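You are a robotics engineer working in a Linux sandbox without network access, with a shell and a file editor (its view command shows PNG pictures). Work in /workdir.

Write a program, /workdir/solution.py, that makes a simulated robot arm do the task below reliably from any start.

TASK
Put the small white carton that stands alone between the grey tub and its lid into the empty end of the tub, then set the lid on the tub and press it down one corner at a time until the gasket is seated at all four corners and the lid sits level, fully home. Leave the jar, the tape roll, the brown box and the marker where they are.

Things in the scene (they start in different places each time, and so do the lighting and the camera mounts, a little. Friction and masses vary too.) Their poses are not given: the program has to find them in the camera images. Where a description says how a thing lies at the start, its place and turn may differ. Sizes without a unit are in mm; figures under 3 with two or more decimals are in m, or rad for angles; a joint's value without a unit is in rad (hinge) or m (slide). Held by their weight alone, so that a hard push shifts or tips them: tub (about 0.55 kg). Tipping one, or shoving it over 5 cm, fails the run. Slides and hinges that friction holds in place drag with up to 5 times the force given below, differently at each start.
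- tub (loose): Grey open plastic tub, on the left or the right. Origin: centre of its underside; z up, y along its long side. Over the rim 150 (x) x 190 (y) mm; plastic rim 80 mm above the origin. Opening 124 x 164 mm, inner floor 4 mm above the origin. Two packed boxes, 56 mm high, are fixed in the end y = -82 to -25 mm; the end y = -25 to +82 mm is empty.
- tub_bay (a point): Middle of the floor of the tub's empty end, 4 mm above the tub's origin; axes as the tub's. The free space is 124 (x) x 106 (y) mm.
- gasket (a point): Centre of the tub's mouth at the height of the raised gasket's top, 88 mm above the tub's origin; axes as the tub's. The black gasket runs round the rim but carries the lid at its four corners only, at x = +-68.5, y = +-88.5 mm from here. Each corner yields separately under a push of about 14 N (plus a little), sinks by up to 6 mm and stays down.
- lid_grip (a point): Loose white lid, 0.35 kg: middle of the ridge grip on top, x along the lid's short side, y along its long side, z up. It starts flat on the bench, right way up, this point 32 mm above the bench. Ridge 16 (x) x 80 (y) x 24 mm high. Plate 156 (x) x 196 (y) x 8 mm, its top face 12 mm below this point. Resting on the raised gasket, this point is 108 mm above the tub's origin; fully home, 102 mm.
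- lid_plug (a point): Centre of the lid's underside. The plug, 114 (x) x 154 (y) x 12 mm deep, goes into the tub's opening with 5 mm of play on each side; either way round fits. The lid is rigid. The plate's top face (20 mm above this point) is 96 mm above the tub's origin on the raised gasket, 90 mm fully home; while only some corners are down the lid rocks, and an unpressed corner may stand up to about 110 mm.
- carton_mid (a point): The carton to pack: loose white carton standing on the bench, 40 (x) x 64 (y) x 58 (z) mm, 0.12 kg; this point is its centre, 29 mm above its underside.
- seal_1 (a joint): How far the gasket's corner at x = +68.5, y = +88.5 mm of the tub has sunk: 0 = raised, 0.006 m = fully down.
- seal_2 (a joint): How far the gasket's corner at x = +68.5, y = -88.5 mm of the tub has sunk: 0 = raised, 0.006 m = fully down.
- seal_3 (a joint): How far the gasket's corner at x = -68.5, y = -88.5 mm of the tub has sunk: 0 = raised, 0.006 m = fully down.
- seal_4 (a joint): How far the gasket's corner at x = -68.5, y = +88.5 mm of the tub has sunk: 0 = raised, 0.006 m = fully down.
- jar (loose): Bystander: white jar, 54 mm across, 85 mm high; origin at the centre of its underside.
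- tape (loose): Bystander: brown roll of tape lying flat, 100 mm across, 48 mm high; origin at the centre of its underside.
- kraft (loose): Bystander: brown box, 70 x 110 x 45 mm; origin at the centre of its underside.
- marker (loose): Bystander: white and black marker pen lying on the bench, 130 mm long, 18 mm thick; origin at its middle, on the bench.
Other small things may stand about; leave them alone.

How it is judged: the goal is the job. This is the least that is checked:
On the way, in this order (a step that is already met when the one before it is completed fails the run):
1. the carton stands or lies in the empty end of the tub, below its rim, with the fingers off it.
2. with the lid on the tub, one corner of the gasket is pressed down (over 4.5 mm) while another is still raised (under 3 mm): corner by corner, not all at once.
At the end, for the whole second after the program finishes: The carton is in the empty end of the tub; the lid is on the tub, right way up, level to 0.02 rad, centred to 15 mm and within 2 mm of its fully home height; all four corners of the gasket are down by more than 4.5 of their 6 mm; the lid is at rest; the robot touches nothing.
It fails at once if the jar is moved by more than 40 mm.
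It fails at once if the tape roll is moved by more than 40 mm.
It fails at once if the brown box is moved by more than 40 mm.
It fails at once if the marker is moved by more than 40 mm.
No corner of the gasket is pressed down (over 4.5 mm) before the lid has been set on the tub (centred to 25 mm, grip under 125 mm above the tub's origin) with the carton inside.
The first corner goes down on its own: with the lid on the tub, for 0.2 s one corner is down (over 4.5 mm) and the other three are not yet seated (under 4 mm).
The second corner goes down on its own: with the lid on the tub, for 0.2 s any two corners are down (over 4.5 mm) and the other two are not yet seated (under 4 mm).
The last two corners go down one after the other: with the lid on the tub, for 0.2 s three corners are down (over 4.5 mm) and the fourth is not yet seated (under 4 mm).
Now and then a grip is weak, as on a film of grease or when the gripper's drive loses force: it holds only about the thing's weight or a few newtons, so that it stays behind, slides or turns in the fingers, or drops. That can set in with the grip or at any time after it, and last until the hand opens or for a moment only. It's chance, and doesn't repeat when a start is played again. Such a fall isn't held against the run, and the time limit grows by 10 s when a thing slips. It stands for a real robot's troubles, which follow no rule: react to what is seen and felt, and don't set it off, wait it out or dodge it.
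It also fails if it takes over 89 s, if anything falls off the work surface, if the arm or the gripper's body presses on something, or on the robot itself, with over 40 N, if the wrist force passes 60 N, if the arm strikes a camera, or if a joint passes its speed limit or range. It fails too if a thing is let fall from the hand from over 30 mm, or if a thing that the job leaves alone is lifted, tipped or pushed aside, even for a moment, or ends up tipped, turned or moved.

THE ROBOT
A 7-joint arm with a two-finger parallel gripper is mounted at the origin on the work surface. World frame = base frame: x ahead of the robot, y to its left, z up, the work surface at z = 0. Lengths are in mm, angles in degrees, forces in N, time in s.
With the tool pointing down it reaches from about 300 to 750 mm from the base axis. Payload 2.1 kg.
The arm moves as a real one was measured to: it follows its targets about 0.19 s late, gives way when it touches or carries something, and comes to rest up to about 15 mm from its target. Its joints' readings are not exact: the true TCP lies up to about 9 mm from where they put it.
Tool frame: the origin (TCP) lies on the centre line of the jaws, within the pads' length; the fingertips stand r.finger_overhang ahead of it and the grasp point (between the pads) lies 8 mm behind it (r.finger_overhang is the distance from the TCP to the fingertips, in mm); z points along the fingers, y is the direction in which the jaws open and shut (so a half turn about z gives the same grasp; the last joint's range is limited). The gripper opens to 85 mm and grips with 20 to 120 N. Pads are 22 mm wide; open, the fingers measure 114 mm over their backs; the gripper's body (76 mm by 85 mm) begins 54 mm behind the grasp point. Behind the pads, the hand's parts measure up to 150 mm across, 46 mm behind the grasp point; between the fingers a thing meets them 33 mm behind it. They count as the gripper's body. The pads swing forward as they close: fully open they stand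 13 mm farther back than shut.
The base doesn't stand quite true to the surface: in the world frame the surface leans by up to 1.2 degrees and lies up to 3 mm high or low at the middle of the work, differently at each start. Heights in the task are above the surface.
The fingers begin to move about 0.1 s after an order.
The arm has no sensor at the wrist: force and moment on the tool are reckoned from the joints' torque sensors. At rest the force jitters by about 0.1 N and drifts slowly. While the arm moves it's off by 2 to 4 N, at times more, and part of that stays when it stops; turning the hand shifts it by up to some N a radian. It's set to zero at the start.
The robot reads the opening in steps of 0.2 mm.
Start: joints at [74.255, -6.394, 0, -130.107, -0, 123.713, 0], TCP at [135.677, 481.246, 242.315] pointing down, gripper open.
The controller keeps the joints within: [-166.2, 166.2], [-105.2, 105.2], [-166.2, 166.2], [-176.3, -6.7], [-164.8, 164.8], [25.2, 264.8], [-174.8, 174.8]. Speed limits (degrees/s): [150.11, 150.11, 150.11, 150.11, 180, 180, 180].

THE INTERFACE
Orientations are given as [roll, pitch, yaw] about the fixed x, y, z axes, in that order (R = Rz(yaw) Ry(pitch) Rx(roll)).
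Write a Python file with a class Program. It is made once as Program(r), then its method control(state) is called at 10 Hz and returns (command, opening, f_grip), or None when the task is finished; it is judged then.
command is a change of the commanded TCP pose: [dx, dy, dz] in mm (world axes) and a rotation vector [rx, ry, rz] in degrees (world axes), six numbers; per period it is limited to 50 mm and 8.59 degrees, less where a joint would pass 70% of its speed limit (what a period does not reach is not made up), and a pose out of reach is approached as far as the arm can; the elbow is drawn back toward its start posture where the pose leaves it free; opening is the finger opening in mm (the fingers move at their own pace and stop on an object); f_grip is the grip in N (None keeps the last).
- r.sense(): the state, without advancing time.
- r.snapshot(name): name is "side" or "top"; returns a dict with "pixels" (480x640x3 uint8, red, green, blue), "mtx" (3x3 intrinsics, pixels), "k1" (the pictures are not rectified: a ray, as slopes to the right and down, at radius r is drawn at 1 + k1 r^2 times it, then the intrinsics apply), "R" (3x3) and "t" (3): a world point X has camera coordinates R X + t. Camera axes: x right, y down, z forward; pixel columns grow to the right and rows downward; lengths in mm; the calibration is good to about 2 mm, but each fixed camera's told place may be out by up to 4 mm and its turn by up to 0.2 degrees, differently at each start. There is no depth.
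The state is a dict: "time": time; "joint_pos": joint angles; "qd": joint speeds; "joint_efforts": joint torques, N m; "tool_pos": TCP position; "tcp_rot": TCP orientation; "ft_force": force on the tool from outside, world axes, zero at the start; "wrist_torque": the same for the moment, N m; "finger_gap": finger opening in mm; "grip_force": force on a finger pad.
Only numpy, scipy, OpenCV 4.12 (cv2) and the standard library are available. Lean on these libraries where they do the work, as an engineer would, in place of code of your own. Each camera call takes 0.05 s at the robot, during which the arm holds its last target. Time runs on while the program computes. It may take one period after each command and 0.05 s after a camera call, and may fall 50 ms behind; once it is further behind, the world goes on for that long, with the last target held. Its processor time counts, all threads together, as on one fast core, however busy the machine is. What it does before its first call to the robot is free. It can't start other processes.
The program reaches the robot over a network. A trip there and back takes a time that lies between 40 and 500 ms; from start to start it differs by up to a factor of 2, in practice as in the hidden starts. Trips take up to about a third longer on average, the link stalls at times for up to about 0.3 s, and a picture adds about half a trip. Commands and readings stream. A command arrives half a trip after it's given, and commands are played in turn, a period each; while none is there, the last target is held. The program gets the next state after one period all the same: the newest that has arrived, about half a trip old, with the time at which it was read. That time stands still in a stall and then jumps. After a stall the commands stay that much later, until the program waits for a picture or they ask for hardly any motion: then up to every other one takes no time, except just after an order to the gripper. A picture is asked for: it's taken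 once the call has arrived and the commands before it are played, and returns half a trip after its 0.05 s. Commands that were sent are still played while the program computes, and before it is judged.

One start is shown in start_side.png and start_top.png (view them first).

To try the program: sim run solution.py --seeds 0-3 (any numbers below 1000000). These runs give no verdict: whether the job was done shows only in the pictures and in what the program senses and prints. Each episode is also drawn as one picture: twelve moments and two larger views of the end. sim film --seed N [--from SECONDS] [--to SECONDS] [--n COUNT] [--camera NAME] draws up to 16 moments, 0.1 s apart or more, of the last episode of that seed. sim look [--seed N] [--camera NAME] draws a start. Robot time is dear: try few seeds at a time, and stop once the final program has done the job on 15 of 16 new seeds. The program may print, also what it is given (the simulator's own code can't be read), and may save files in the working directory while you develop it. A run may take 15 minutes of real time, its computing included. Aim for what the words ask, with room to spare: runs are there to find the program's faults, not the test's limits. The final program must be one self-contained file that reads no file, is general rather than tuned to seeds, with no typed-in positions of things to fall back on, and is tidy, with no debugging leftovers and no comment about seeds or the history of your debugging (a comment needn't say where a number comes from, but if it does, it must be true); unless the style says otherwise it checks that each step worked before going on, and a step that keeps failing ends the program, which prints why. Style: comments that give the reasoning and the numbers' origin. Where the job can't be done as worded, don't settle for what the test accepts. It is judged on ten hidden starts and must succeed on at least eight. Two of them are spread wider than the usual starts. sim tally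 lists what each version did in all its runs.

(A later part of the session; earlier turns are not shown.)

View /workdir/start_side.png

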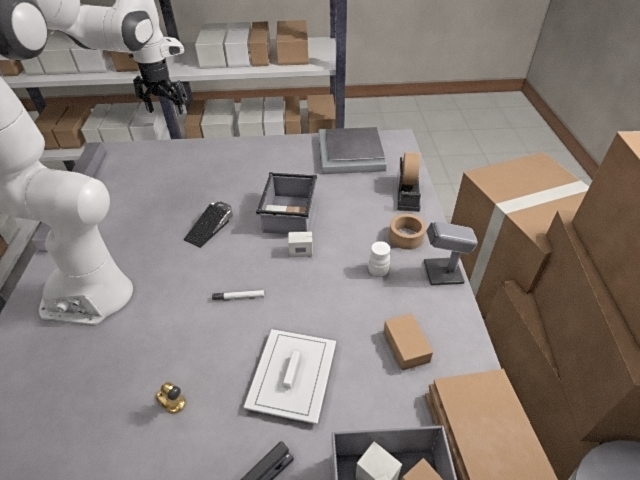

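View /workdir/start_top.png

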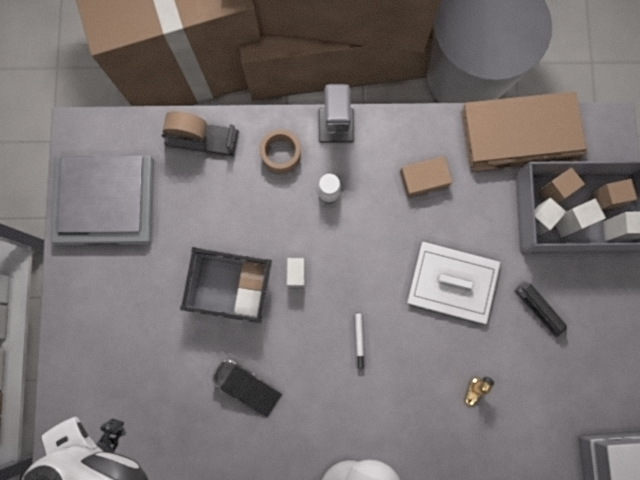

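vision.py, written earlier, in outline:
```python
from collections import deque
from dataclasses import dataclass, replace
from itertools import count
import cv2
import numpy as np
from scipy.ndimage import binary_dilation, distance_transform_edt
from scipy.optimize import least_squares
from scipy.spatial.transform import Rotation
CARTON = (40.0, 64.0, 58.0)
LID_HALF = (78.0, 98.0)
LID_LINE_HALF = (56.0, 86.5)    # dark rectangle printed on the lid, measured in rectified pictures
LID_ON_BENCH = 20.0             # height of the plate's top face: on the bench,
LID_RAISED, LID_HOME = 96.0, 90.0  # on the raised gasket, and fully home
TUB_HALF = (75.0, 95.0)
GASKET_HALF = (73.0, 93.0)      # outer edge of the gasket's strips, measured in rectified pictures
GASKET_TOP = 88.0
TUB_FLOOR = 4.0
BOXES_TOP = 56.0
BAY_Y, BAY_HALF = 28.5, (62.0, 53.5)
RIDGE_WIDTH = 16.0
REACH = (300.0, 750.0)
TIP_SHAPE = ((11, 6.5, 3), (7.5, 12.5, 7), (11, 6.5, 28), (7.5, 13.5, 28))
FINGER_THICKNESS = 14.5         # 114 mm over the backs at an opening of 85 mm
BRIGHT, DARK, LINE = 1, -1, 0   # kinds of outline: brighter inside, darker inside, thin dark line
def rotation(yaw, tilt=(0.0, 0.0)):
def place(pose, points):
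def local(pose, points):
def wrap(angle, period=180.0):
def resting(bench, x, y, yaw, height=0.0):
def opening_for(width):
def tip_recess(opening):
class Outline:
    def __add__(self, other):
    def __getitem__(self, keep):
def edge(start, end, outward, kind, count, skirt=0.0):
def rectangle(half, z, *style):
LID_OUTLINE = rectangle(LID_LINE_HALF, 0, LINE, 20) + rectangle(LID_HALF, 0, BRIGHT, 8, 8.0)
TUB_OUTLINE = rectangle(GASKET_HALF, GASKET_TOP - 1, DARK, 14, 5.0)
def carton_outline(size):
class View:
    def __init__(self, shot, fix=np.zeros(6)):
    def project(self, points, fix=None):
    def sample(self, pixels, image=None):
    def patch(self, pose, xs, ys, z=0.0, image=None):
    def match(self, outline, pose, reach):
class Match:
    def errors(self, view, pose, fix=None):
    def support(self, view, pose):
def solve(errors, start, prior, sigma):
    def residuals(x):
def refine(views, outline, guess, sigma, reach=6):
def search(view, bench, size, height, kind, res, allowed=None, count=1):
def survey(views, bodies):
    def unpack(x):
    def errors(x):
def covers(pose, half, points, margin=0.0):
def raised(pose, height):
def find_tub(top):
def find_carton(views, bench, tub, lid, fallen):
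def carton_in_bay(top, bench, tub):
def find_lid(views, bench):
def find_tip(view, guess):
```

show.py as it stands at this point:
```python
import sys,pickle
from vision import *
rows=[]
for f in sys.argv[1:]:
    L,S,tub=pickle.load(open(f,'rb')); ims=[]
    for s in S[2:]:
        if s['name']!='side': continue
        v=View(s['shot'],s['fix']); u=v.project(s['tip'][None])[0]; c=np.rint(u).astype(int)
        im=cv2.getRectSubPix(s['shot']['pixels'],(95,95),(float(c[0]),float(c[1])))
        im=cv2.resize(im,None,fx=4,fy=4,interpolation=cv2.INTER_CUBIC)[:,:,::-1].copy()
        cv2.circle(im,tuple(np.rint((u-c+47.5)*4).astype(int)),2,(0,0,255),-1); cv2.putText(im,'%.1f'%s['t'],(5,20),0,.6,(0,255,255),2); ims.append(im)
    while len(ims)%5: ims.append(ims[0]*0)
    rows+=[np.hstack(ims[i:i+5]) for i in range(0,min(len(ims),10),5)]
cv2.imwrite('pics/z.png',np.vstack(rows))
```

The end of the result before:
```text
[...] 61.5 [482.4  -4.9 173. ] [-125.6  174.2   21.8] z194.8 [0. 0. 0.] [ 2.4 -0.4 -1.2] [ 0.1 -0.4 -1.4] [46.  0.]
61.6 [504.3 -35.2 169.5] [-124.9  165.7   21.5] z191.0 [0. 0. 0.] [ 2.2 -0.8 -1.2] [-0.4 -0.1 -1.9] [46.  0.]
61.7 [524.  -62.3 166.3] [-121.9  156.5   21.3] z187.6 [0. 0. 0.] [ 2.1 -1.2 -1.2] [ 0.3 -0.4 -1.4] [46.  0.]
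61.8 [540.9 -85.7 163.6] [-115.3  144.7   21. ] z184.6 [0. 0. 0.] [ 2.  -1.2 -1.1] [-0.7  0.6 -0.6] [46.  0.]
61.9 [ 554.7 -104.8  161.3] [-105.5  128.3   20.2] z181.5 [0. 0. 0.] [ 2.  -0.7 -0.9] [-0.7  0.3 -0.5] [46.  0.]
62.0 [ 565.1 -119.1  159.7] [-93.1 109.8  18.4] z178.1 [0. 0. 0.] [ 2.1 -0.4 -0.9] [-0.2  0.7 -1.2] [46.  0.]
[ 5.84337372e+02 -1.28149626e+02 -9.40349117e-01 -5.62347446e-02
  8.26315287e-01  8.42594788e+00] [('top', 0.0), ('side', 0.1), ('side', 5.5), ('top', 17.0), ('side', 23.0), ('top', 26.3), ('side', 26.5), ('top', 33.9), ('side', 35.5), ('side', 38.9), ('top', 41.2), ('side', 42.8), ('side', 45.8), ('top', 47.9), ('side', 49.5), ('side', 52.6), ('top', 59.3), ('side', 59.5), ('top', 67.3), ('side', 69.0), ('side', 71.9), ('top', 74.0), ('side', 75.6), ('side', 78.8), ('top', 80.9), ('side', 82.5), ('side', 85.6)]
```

View /workdir/pics/film_40_8.png

View /workdir/pics/film_43_7.png

```bash
cd /workdir && cat > tops.py <<'E'
import sys,pickle
from vision import *
rows=[]
for f in sys.argv[1:]:
    L,S,tub=pickle.load(open(f,'rb')); ims=[]
    for s in S[2:]:
        v=View(s['shot'],s['fix']); u=v.project(raised(tub,70)[None,:3])[0]; c=np.rint(u).astype(int)
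        im=cv2.getRectSubPix(s['shot']['pixels'],(120,120),(float(c[0]),float(c[1])))
        im=cv2.resize(im,None,fx=2.5,fy=2.5,interpolation=cv2.INTER_CUBIC)[:,:,::-1].copy()
        cv2.putText(im,'%.1f'%s['t'],(5,20),0,.6,(0,255,255),2); ims.append(im)
    while len(ims)%6: ims.append(ims[0]*0)
    rows+=[np.hstack(ims[i:i+6]) for i in range(0,min(len(ims),12),6)]
cv2.imwrite('pics/z.png',np.vstack(rows))
E
python3 tops.py data/r_506832568.pk data/r_457480547.pk data/r_537975154.pk
```

View /workdir/pics/z.png

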